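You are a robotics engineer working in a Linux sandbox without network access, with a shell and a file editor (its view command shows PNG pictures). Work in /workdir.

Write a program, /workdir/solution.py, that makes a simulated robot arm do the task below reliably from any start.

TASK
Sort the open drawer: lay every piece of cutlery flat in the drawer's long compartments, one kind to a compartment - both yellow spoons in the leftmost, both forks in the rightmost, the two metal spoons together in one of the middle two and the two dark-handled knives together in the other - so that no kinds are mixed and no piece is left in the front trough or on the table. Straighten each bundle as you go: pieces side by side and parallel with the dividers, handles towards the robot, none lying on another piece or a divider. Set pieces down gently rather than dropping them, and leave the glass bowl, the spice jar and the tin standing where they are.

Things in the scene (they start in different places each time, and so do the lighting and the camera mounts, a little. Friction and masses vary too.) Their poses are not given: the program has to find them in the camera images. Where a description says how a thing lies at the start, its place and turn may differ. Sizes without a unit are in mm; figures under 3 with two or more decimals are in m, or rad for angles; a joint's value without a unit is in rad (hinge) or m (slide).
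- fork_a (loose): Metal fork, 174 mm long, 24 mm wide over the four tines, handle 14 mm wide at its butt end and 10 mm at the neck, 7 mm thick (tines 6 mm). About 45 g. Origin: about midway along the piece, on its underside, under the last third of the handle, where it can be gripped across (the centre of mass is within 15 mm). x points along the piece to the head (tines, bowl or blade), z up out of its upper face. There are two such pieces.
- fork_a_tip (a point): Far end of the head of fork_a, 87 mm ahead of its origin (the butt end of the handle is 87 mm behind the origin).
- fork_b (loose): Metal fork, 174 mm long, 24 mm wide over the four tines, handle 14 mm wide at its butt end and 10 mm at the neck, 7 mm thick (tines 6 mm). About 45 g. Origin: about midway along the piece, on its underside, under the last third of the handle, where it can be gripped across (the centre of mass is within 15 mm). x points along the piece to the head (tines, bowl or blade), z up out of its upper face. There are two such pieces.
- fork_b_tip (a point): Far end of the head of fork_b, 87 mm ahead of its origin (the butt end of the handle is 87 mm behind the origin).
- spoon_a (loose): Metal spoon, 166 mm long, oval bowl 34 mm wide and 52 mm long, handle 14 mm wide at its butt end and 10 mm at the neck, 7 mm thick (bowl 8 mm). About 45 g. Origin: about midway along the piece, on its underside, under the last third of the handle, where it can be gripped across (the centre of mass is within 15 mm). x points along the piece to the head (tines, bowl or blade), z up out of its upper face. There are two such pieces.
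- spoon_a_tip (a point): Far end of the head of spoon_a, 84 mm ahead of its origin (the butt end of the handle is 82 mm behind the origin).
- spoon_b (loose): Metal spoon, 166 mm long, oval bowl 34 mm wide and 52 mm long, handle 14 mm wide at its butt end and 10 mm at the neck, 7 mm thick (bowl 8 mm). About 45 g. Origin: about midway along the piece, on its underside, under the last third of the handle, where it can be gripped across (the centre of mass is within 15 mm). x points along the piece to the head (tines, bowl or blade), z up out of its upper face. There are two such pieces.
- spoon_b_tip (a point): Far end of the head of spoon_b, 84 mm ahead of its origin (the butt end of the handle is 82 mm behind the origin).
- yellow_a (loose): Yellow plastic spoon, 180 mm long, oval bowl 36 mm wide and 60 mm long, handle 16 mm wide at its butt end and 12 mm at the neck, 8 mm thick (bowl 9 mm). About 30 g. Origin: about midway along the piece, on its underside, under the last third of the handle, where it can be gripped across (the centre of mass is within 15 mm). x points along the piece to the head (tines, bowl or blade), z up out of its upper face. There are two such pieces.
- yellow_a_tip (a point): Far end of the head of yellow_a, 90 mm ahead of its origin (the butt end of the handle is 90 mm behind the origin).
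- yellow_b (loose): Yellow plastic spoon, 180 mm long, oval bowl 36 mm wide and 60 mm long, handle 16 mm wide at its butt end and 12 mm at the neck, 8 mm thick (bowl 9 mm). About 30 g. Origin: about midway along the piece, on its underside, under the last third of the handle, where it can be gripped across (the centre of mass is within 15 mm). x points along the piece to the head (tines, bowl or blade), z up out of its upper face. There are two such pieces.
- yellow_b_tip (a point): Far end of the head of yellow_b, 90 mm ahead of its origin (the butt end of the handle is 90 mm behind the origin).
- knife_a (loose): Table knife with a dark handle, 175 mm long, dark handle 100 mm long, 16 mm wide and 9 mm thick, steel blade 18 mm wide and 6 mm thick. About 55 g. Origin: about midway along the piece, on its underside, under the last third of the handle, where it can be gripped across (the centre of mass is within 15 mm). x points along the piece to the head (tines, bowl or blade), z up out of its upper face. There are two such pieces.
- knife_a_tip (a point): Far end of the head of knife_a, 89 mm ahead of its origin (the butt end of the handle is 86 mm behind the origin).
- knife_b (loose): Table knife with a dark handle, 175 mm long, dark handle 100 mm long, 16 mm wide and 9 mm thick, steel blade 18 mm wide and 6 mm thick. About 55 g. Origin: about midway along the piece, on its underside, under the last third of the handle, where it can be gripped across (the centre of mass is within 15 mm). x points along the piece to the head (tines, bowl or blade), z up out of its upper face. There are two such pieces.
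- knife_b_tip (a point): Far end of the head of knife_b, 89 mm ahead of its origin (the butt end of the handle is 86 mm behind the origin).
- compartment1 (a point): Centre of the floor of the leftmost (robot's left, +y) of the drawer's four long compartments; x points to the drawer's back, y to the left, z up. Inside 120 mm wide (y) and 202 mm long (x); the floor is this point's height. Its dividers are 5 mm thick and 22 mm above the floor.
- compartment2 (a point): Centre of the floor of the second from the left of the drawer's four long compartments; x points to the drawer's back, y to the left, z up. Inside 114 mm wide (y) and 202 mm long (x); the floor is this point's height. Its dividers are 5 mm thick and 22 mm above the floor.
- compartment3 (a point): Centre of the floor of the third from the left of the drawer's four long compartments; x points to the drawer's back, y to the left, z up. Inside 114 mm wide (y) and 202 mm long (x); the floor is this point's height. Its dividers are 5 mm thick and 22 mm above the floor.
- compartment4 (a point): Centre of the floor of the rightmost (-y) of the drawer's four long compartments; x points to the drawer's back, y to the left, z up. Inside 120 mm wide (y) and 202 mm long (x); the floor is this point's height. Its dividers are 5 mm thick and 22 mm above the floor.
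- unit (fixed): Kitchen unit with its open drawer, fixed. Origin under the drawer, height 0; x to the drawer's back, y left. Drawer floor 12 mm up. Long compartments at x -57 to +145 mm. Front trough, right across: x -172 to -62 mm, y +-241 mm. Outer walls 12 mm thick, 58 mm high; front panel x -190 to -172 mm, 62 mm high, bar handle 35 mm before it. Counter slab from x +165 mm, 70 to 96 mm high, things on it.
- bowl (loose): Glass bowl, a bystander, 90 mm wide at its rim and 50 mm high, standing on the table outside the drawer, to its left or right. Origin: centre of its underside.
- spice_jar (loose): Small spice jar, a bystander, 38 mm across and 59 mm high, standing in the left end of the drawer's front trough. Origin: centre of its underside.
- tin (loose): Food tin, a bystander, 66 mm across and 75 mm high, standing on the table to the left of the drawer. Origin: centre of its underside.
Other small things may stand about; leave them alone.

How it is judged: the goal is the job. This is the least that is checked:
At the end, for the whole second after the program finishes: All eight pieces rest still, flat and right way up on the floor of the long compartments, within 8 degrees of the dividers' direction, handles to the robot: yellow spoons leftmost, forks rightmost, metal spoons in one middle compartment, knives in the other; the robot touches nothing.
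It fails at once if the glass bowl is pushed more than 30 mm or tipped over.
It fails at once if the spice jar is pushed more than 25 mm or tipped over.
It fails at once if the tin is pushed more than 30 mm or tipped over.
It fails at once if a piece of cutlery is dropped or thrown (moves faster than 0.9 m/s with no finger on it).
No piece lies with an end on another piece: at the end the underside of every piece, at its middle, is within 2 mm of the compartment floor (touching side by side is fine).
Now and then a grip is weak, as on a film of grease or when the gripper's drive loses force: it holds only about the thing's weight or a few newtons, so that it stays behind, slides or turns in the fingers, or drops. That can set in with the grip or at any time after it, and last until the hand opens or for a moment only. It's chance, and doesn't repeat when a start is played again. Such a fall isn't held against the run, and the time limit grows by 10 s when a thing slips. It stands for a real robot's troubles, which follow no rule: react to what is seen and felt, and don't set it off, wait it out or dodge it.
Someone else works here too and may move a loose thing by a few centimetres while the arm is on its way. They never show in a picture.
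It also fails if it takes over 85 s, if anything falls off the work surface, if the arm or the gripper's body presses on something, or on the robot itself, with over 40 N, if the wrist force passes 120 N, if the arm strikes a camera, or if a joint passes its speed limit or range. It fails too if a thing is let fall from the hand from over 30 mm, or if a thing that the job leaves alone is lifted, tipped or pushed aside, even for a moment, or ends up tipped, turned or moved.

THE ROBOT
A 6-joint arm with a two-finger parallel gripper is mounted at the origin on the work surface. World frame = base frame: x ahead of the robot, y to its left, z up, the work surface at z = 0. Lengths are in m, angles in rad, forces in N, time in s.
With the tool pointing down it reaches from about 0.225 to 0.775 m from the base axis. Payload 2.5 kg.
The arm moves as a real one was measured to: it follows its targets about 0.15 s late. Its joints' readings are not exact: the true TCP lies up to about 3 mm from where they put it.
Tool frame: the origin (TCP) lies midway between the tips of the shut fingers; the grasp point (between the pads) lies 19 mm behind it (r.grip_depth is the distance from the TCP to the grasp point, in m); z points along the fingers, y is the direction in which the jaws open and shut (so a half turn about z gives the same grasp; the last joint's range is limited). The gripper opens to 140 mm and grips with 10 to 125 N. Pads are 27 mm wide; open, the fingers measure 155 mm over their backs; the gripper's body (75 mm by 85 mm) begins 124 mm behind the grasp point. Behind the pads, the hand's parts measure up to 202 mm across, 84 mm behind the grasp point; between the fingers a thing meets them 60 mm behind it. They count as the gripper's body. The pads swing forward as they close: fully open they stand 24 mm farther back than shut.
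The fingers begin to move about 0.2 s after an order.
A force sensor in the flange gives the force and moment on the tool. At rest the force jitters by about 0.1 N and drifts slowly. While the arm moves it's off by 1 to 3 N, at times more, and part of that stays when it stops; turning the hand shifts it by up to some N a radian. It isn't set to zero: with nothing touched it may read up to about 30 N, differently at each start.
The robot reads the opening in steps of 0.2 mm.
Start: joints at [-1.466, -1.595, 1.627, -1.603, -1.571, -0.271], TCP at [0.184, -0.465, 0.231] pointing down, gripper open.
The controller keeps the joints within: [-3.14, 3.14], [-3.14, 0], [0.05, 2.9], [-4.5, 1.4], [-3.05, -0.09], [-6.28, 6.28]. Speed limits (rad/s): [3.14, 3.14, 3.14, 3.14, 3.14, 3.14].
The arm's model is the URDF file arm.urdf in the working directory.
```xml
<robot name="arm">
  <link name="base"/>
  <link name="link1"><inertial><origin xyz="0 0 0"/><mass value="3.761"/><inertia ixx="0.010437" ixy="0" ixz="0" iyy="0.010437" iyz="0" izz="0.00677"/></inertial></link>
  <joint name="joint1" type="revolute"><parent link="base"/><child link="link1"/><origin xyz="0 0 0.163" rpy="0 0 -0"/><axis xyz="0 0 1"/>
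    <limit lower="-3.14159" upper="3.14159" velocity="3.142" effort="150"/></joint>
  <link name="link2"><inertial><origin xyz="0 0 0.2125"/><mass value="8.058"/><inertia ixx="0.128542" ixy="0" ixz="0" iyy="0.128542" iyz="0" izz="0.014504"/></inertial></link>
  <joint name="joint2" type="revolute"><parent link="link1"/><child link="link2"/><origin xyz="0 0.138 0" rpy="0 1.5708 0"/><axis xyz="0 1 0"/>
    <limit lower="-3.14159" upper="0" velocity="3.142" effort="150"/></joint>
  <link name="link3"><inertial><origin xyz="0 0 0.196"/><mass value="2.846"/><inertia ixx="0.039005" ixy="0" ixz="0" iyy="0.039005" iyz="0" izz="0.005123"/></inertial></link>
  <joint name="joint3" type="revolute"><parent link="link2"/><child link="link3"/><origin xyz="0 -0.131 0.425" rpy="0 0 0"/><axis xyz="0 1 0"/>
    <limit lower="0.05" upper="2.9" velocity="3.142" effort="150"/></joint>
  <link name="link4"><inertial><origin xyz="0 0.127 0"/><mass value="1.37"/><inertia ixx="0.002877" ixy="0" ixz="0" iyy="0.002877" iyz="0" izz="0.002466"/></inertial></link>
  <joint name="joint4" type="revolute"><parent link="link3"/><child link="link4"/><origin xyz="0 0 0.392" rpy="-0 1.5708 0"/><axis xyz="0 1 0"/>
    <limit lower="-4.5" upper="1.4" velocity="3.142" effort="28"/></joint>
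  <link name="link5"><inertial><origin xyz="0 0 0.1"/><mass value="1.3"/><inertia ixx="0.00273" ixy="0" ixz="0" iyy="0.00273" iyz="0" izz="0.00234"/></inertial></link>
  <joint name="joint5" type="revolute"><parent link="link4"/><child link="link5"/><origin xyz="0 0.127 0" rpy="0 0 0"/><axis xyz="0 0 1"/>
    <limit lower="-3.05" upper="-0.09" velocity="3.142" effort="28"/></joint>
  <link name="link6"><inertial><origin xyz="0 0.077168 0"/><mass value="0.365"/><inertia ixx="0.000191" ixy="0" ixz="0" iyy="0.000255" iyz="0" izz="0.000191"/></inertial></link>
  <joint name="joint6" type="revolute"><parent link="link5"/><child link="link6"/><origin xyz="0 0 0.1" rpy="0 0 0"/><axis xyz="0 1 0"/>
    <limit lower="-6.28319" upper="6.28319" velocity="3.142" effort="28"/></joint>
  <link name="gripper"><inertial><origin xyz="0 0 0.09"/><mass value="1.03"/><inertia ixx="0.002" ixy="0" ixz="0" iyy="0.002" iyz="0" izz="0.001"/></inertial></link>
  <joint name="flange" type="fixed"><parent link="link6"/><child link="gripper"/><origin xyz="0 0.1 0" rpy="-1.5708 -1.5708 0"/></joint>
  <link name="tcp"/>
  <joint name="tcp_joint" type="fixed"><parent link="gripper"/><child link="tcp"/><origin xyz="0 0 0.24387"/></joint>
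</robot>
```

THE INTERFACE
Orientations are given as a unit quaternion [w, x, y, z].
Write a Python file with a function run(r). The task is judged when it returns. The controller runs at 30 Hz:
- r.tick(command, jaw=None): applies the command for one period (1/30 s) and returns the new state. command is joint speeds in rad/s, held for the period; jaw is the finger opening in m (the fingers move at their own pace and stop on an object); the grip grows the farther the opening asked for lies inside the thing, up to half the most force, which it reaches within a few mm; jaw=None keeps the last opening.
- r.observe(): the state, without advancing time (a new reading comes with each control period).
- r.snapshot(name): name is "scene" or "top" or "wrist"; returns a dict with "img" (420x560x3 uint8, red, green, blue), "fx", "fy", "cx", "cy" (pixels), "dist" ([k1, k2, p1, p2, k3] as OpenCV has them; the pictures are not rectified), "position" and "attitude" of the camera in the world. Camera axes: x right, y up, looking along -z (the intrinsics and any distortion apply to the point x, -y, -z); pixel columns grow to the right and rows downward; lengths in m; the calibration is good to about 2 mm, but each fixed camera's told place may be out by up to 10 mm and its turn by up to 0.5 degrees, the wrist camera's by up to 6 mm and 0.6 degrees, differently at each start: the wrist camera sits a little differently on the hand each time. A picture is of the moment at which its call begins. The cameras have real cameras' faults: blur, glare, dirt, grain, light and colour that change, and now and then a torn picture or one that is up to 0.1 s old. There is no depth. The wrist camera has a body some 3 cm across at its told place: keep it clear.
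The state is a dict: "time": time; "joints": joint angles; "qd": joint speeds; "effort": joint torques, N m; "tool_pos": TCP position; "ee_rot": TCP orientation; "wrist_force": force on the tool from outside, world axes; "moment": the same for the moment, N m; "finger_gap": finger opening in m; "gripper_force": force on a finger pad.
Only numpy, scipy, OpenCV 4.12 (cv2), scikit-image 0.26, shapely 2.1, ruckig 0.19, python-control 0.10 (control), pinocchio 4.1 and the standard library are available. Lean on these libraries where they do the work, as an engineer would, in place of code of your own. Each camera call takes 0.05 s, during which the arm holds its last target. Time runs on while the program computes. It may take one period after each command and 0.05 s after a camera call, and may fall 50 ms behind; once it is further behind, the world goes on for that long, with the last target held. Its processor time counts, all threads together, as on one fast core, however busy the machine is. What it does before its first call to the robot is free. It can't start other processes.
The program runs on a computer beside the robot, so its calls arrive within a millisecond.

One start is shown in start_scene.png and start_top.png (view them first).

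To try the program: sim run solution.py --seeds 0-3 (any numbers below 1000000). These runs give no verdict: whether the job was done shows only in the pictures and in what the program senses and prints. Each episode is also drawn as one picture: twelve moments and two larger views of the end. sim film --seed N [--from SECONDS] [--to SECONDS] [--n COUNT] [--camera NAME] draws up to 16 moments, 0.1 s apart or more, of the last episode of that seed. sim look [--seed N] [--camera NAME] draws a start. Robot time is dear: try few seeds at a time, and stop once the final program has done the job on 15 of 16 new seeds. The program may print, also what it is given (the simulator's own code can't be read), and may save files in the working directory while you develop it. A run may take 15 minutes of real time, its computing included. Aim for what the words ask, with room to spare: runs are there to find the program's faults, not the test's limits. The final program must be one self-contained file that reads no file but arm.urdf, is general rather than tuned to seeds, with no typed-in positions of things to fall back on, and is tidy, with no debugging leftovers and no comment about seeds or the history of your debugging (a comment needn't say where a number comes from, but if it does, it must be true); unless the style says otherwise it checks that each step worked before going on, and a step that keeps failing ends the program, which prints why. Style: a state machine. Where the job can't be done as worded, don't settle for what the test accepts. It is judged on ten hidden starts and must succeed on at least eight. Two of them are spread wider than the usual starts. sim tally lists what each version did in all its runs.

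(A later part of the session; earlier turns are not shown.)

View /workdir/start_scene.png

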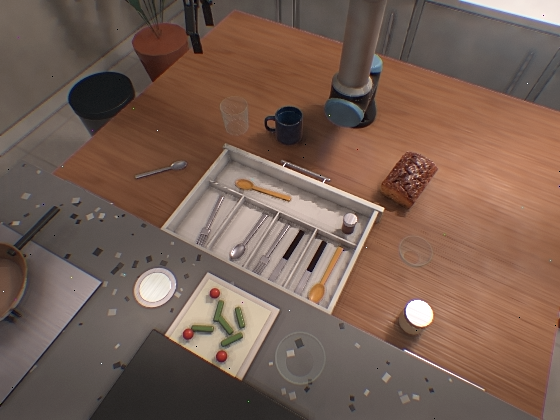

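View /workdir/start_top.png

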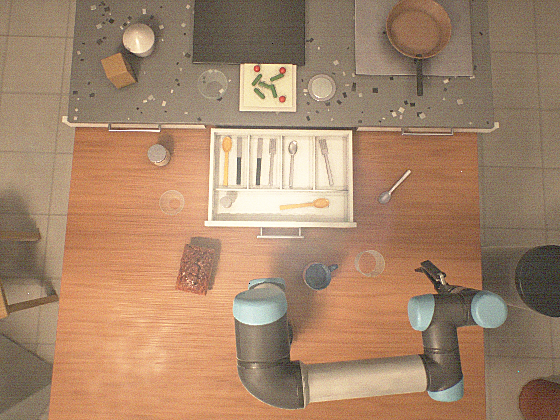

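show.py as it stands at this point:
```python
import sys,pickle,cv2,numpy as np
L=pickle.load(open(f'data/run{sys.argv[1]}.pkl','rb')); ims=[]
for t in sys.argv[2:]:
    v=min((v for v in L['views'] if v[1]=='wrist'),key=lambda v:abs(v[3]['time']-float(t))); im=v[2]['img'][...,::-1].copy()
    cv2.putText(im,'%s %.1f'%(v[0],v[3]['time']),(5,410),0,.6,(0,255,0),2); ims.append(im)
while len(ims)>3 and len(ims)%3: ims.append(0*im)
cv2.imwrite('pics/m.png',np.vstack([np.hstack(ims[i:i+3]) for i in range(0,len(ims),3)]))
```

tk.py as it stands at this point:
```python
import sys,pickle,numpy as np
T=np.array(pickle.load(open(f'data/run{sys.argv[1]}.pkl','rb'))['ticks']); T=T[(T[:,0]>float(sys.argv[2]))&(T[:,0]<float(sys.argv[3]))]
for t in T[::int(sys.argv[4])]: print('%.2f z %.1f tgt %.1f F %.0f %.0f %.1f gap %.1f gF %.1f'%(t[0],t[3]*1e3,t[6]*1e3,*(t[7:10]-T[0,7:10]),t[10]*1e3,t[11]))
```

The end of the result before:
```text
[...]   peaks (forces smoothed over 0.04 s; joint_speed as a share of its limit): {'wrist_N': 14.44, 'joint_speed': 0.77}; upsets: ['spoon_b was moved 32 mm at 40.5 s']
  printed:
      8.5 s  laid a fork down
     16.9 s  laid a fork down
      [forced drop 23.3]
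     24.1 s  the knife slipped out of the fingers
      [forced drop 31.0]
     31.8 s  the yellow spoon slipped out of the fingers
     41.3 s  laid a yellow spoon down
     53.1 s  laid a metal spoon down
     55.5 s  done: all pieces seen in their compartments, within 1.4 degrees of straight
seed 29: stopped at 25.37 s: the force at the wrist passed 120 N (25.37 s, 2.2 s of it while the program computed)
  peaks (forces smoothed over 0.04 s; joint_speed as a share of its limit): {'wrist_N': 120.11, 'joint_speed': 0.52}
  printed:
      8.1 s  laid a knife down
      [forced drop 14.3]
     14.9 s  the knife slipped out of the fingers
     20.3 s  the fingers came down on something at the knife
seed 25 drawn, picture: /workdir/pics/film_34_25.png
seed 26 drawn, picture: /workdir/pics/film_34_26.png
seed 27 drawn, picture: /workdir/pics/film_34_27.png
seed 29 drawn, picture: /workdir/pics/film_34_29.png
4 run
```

```bash
cd /workdir; grep -v -e choose -e release data/log29.txt | tail -n +12; for s in 25 26 27; do echo $s; grep -e '\[' -e SAY -e contact -e ') *0\.' data/log$s.txt | tail -n +11; done;  python3 show.py 29 16.5 17.8 19 22 23.3 24.3; cp pics/m.png pics/e.png; python3 show.py 25 34.8 55 80.5; cp pics/m.png pics/a.png; python3 show.py 26 26.7 53 69; cp pics/m.png pics/b.png;  python3 show.py 27 33.3 35 55; python3 -c "
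import cv2,numpy as np
cv2.imwrite('pics/m.png',np.vstack([cv2.imread(f'pics/{n}.png') for n in 'abm']))"; python3 tk.py 29 19.9 20.5 1
```

View /workdir/pics/e.png

View /workdir/pics/m.png

```text
      contact 0.2 exp 14.2
  SAY laid a knife down
8.4 survey
      y(38,199,1.3)0.79 k(47,153,1.0)0.81 m(48,85,-2.2)0.76 f(45,40,-2.8)0.65 k(42,-37,0.0)0.78 y(-120,-82,92.6)0.84 f(39,-190,-6.3)0.66
10.4 approach
11.6 grasp
      contact 0.2 exp 13.2
      knife [ 45.3 153.9  12.    0.6   0. ] grip -4 0 34 gap 11.6 F 64 slot [ 42.5 -72.5]
13.6 carry
14.9 lost
  SAY the knife slipped out of the fingers
14.9 survey
      y(38,199,1.3)0.80 m(48,85,-2.2)0.75 f(45,40,-1.1)0.66 k(45,17,1.7)0.77 k(42,-37,0.0)0.76 y(-120,-82,92.7)0.84 f(39,-190,-6.2)0.65
16.9 approach
19.0 grasp
  SAY the fingers came down on something at the knife
      knife [44.5 16.7  9.7  1.7 -1.5] grip -4 0 21 gap 21.1 F 0 slot [ 42.5 -72.5]
20.3 survey
      y(38,199,1.2)0.80 m(48,85,-2.2)0.78 f(45,40,-1.0)0.62 k(45,17,1.7)0.77 k(42,-37,0.1)0.77 y(-120,-82,92.7)0.84 f(39,-190,-6.3)0.65
22.2 approach
24.4 grasp
25
      y(40,200,3.7)0.81 f(42,154,0.1)0.77 m(42,85,1.2)0.71 k(43,-34,-0.9)0.80 y(-120,-56,96.0)0.82 k(43,-66,-0.6)0.82 f(42,-200,0.1)0.67
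      contact -0.0 exp 13.5
      fork [ 39.3 151.3  12.    0.6   0. ] grip 3 0 29 gap 7.4 F 63 slot [  44. -167.]
      contact 3.0 exp 14.5
      contact 2.2 exp 14.5
  SAY laid a fork down
      y(40,200,3.7)0.81 m(42,85,1.3)0.71 k(43,-34,-0.9)0.80 y(-119,-56,96.0)0.82 k(43,-66,-0.6)0.83 f(44,-165,0.1)0.71 f(42,-200,0.2)0.68
      contact -0.4 exp 13.5
      yellow spoon [-120.9  -61.3   12.    95.1    0. ] grip 8 0 31 gap 9.6 F 62 slot [ 44.  159.5]
  SAY the yellow spoon slipped out of the fingers
      y(40,199,3.5)0.83 y(-4,46,44.0)0.78 k(43,-34,-1.0)0.80 k(43,-66,-0.7)0.82 f(44,-165,0.2)0.71 f(52,-200,0.3)0.72
      contact -1.1 exp 16.3
      yellow spoon [-3.3 42.7 16.5 45.7  8.9] grip 8 0 31 gap 10.8 F 62 slot [ 44.  157.5]
      contact 0.2 exp 14.1
  SAY laid a yellow spoon down
      y(40,200,3.6)0.81 y(46,155,-1.3)0.83 m(42,84,1.2)0.69 k(43,-34,-0.9)0.78 k(42,-66,-0.7)0.81 f(44,-165,0.1)0.72 f(43,-200,0.1)0.68
      contact 0.4 exp 1.1
      metal spoon [-108.2  429.7    0.   120.2    0. ] grip 8 0 29 gap 7.4 F 63 slot [43.  42.5]
  SAY the metal spoon slipped out of the fingers
      y(40,193,2.8)0.79 m(-7,176,46.0)0.63 y(46,155,-1.2)0.79 m(42,84,1.3)0.72 k(43,-34,-0.9)0.80 k(43,-66,-0.6)0.82 f(44,-165,0.1)0.69 f(42,-200,0.2)0.67
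      contact -1.3 exp 23.7
      metal spoon [ -8.7 171.8  18.3  49.5   7.1] grip -32 2 30 gap 8.3 F 64 slot [43.  42.5]
  SAY the metal spoon slipped out of the fingers
      y(40,191,3.3)0.79 m(-12,175,46.2)0.63 y(44,156,-2.6)0.82 m(42,84,1.3)0.70 k(43,-34,-0.9)0.81 k(42,-66,-0.7)0.83 f(44,-165,0.1)0.68 f(42,-200,0.1)0.69
      contact -1.0 exp 22.7
      metal spoon [-12.7 171.1  16.1  50.1   9.1] grip -32 2 30 gap 8.3 F 69 slot [43.  42.5]
      contact -0.4 exp 14.5
  SAY laid a metal spoon down
      y(40,196,14.4)0.83 y(43,166,2.7)0.82 m(42,84,1.2)0.72 m(44,43,-1.0)0.66 k(43,-34,-1.0)0.78 k(43,-66,-0.6)0.83 f(44,-165,0.1)0.71 f(42,-200,0.2)0.70
      contact 1.6 exp 12.2
      yellow spoon [ 35.5 195.7  10.7  13.5  -0.1] grip 8 0 21 gap 9.6 F 63 slot [ 44.  213.5]
      contact 0.4 exp 14.5
  SAY laid a yellow spoon down
      y(48,215,1.2)0.82 y(43,166,2.9)0.82 m(42,84,1.3)0.70 m(44,43,-1.0)0.66 k(43,-34,-0.9)0.80 k(43,-66,-0.6)0.83 f(44,-165,0.2)0.70 f(42,-200,0.2)0.68
  SAY done: all pieces seen in their compartments, within 2.9 degrees of straight
26
      y(44,199,-0.3)0.83 k(48,82,2.4)0.76 k(47,33,-1.7)0.75 m(44,-35,-0.1)0.68 y(-116,-84,88.3)0.70 f(41,-156,0.5)0.72 f(40,-187,-0.5)0.72
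      contact -0.4 exp 13.5
      yellow spoon [-113.4  -89.2   12.    88.     0. ] grip 8 0 31 gap 9.6 F 62 slot [ 44.  153.5]
  SAY the yellow spoon slipped out of the fingers
      y(50,213,8.4)0.80 y(9,183,8.7)0.56 k(48,82,2.5)0.75 k(47,34,-1.4)0.76 m(44,-35,-0.2)0.65 f(41,-156,0.5)0.71 f(41,-187,-0.4)0.73
      contact 1.6 exp 12.2
      yellow spoon [ 47.  211.7  11.1   8.    0.1] grip -22 0 19 gap 9.6 F 63 slot [ 44.  147.5]
      contact 0.7 exp 14.1
  SAY laid a yellow spoon down
      y(9,183,9.0)0.77 y(46,149,-0.1)0.83 k(48,82,2.4)0.76 k(47,33,-1.9)0.75 m(44,-35,-0.2)0.67 f(41,-156,0.4)0.70 f(40,-187,-0.2)0.72
      contact -5.5 exp 20.4
      yellow spoon [  7.8 177.8  20.1  11.5   5.8] grip 8 0 21 gap 10.5 F 62 slot [ 44.  193.5]
      contact 0.2 exp 14.1
  SAY laid a yellow spoon down
      y(46,194,0.0)0.84 y(46,149,-0.1)0.83 k(48,82,2.5)0.75 k(47,33,-1.7)0.75 m(44,-35,-0.3)0.68 f(41,-156,0.4)0.71 f(40,-187,-0.4)0.73
      contact 0.6 exp 1.1
      metal spoon [ 12.5 337.7   0.  -24.7   0. ] grip 8 0 29 gap 7.4 F 63 slot [ 43.  -78.5]
  SAY the metal spoon slipped out of the fingers
      y(46,194,0.0)0.84 y(46,149,-0.2)0.83 k(48,83,2.9)0.74 m(40,58,-3.2)0.56 k(47,32,-5.1)0.73 m(44,-35,-0.3)0.70 f(41,-156,0.5)0.72 f(40,-187,-0.4)0.73
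      contact 0.2 exp 13.7
      metal spoon [34.9 57.3 12.  -3.3  0. ] grip 8 0 16 gap 7.4 F 63 slot [ 43.  -78.5]
      contact 0.2 exp 14.9
  SAY laid a metal spoon down
      y(46,194,0.0)0.83 y(46,149,-0.1)0.83 k(48,83,2.3)0.75 k(47,32,-4.6)0.75 m(45,-35,0.1)0.66 m(42,-78,0.4)0.69 f(41,-156,0.4)0.70 f(40,-187,-0.4)0.72
      contact -0.4 exp 13.9
      knife [47.6 31.2 12.  -4.9  0. ] grip -4 0 28 gap 11.6 F 63 slot [42.5 46.5]
      contact 0.2 exp 14.5
  SAY laid a knife down
      y(46,194,0.0)0.83 y(46,149,-0.1)0.83 k(48,83,2.3)0.76 k(42,48,0.3)0.77 m(44,-35,-0.0)0.66 m(42,-78,0.5)0.70 f(41,-156,0.5)0.71 f(40,-187,-0.4)0.72
  SAY done: all pieces seen in their compartments, within 2.3 degrees of straight
27
      y(41,205,-1.0)0.82 k(44,158,2.5)0.74 k(46,86,-0.1)0.72 m(45,-39,-2.0)0.66 y(-117,-72,104.0)0.82 f(44,-160,0.5)0.72 f(43,-194,-0.0)0.72
      contact -0.2 exp 13.5
      knife [ 42.4 160.8  12.    2.2   0. ] grip -4 0 34 gap 11.6 F 64 slot [42.5 50.5]
  SAY the knife slipped out of the fingers
      y(41,205,-1.0)0.83 k(46,86,-0.2)0.77 k(43,50,1.4)0.72 m(46,-39,-1.7)0.66 y(-117,-72,104.0)0.83 f(44,-160,0.8)0.71 f(43,-194,0.6)0.71
      contact -0.2 exp 13.3
      yellow spoon [-116.9  -71.8   12.   103.1    0. ] grip 8 0 31 gap 9.6 F 62 slot [ 44.  159.5]
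  SAY the yellow spoon slipped out of the fingers
      y(41,205,-1.0)0.82 y(-0,105,42.2)0.71 k(46,86,-0.1)0.70 k(43,50,1.4)0.72 m(45,-39,-1.5)0.63 f(44,-159,1.1)0.70 f(43,-194,0.6)0.72
      contact None exp 30.6
      yellow spoon [ -0.6 101.1  30.4  41.6  -1.9] grip -32 2 32 gap 10.8 F 62 slot [ 44.  159.5]
      contact -0.1 exp 14.2
  SAY laid a yellow spoon down
      y(41,205,-1.0)0.82 y(47,157,0.4)0.82 k(46,86,-0.1)0.74 k(43,50,1.4)0.76 m(44,-38,-0.9)0.64 f(44,-160,0.5)0.72 f(43,-194,0.6)0.71
      contact 0.3 exp 1.2
      metal spoon [-140.8  438.2    0.  -159.6    0. ] grip 8 0 29 gap 7.4 F 63 slot [ 43.  -82.5]
      contact 0.3 exp 14.5
  SAY laid a metal spoon down
      y(41,205,-1.0)0.83 y(47,157,0.4)0.83 k(46,86,-0.2)0.75 k(43,50,1.4)0.72 m(46,-38,-1.4)0.68 m(42,-84,-0.3)0.67 f(44,-159,1.1)0.70 f(43,-194,0.7)0.72
  SAY done: all pieces seen in their compartments, within 1.4 degrees of straight
19.92 z 40.5 tgt 22.4 F 0 0 0.0 gap 21.1 gF 0.0
19.95 z 35.0 tgt 21.9 F -11 3 47.2 gap 21.1 gF 33.2
19.98 z 33.5 tgt 37.0 F -62 10 144.2 gap 21.1 gF 73.3
20.02 z 34.1 tgt 37.0 F -56 10 116.7 gap 21.1 gF 58.4
20.05 z 35.0 tgt 37.0 F -31 5 56.1 gap 21.1 gF 27.8
20.08 z 35.5 tgt 37.0 F -15 2 24.6 gap 21.1 gF 11.7
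20.12 z 35.8 tgt 37.0 F -7 2 8.5 gap 21.1 gF 3.9
20.15 z 36.1 tgt 37.0 F -1 1 1.6 gap 21.1 gF 0.3
20.18 z 36.3 tgt 37.0 F -1 1 0.8 gap 21.1 gF 0.0
20.22 z 36.5 tgt 37.0 F -1 1 0.9 gap 21.1 gF 0.0
20.25 z 36.7 tgt 37.0 F -1 1 1.3 gap 21.1 gF 0.0
20.28 z 36.8 tgt 37.7 F -1 1 0.9 gap 21.1 gF 0.0
20.32 z 36.9 tgt 37.8 F -1 0 0.6 gap 21.1 gF 0.0
20.35 z 37.1 tgt 39.1 F -0 1 0.8 gap 21.1 gF 0.0
20.38 z 37.4 tgt 42.6 F 0 1 0.5 gap 21.1 gF 0.0
20.42 z 38.0 tgt 48.8 F -1 1 0.3 gap 21.1 gF 0.0
20.45 z 39.5 tgt 57.0 F -0 0 -0.6 gap 21.1 gF 0.0
20.48 z 42.3 tgt 65.9 F -0 1 -1.3 gap 21.1 gF 0.0
```

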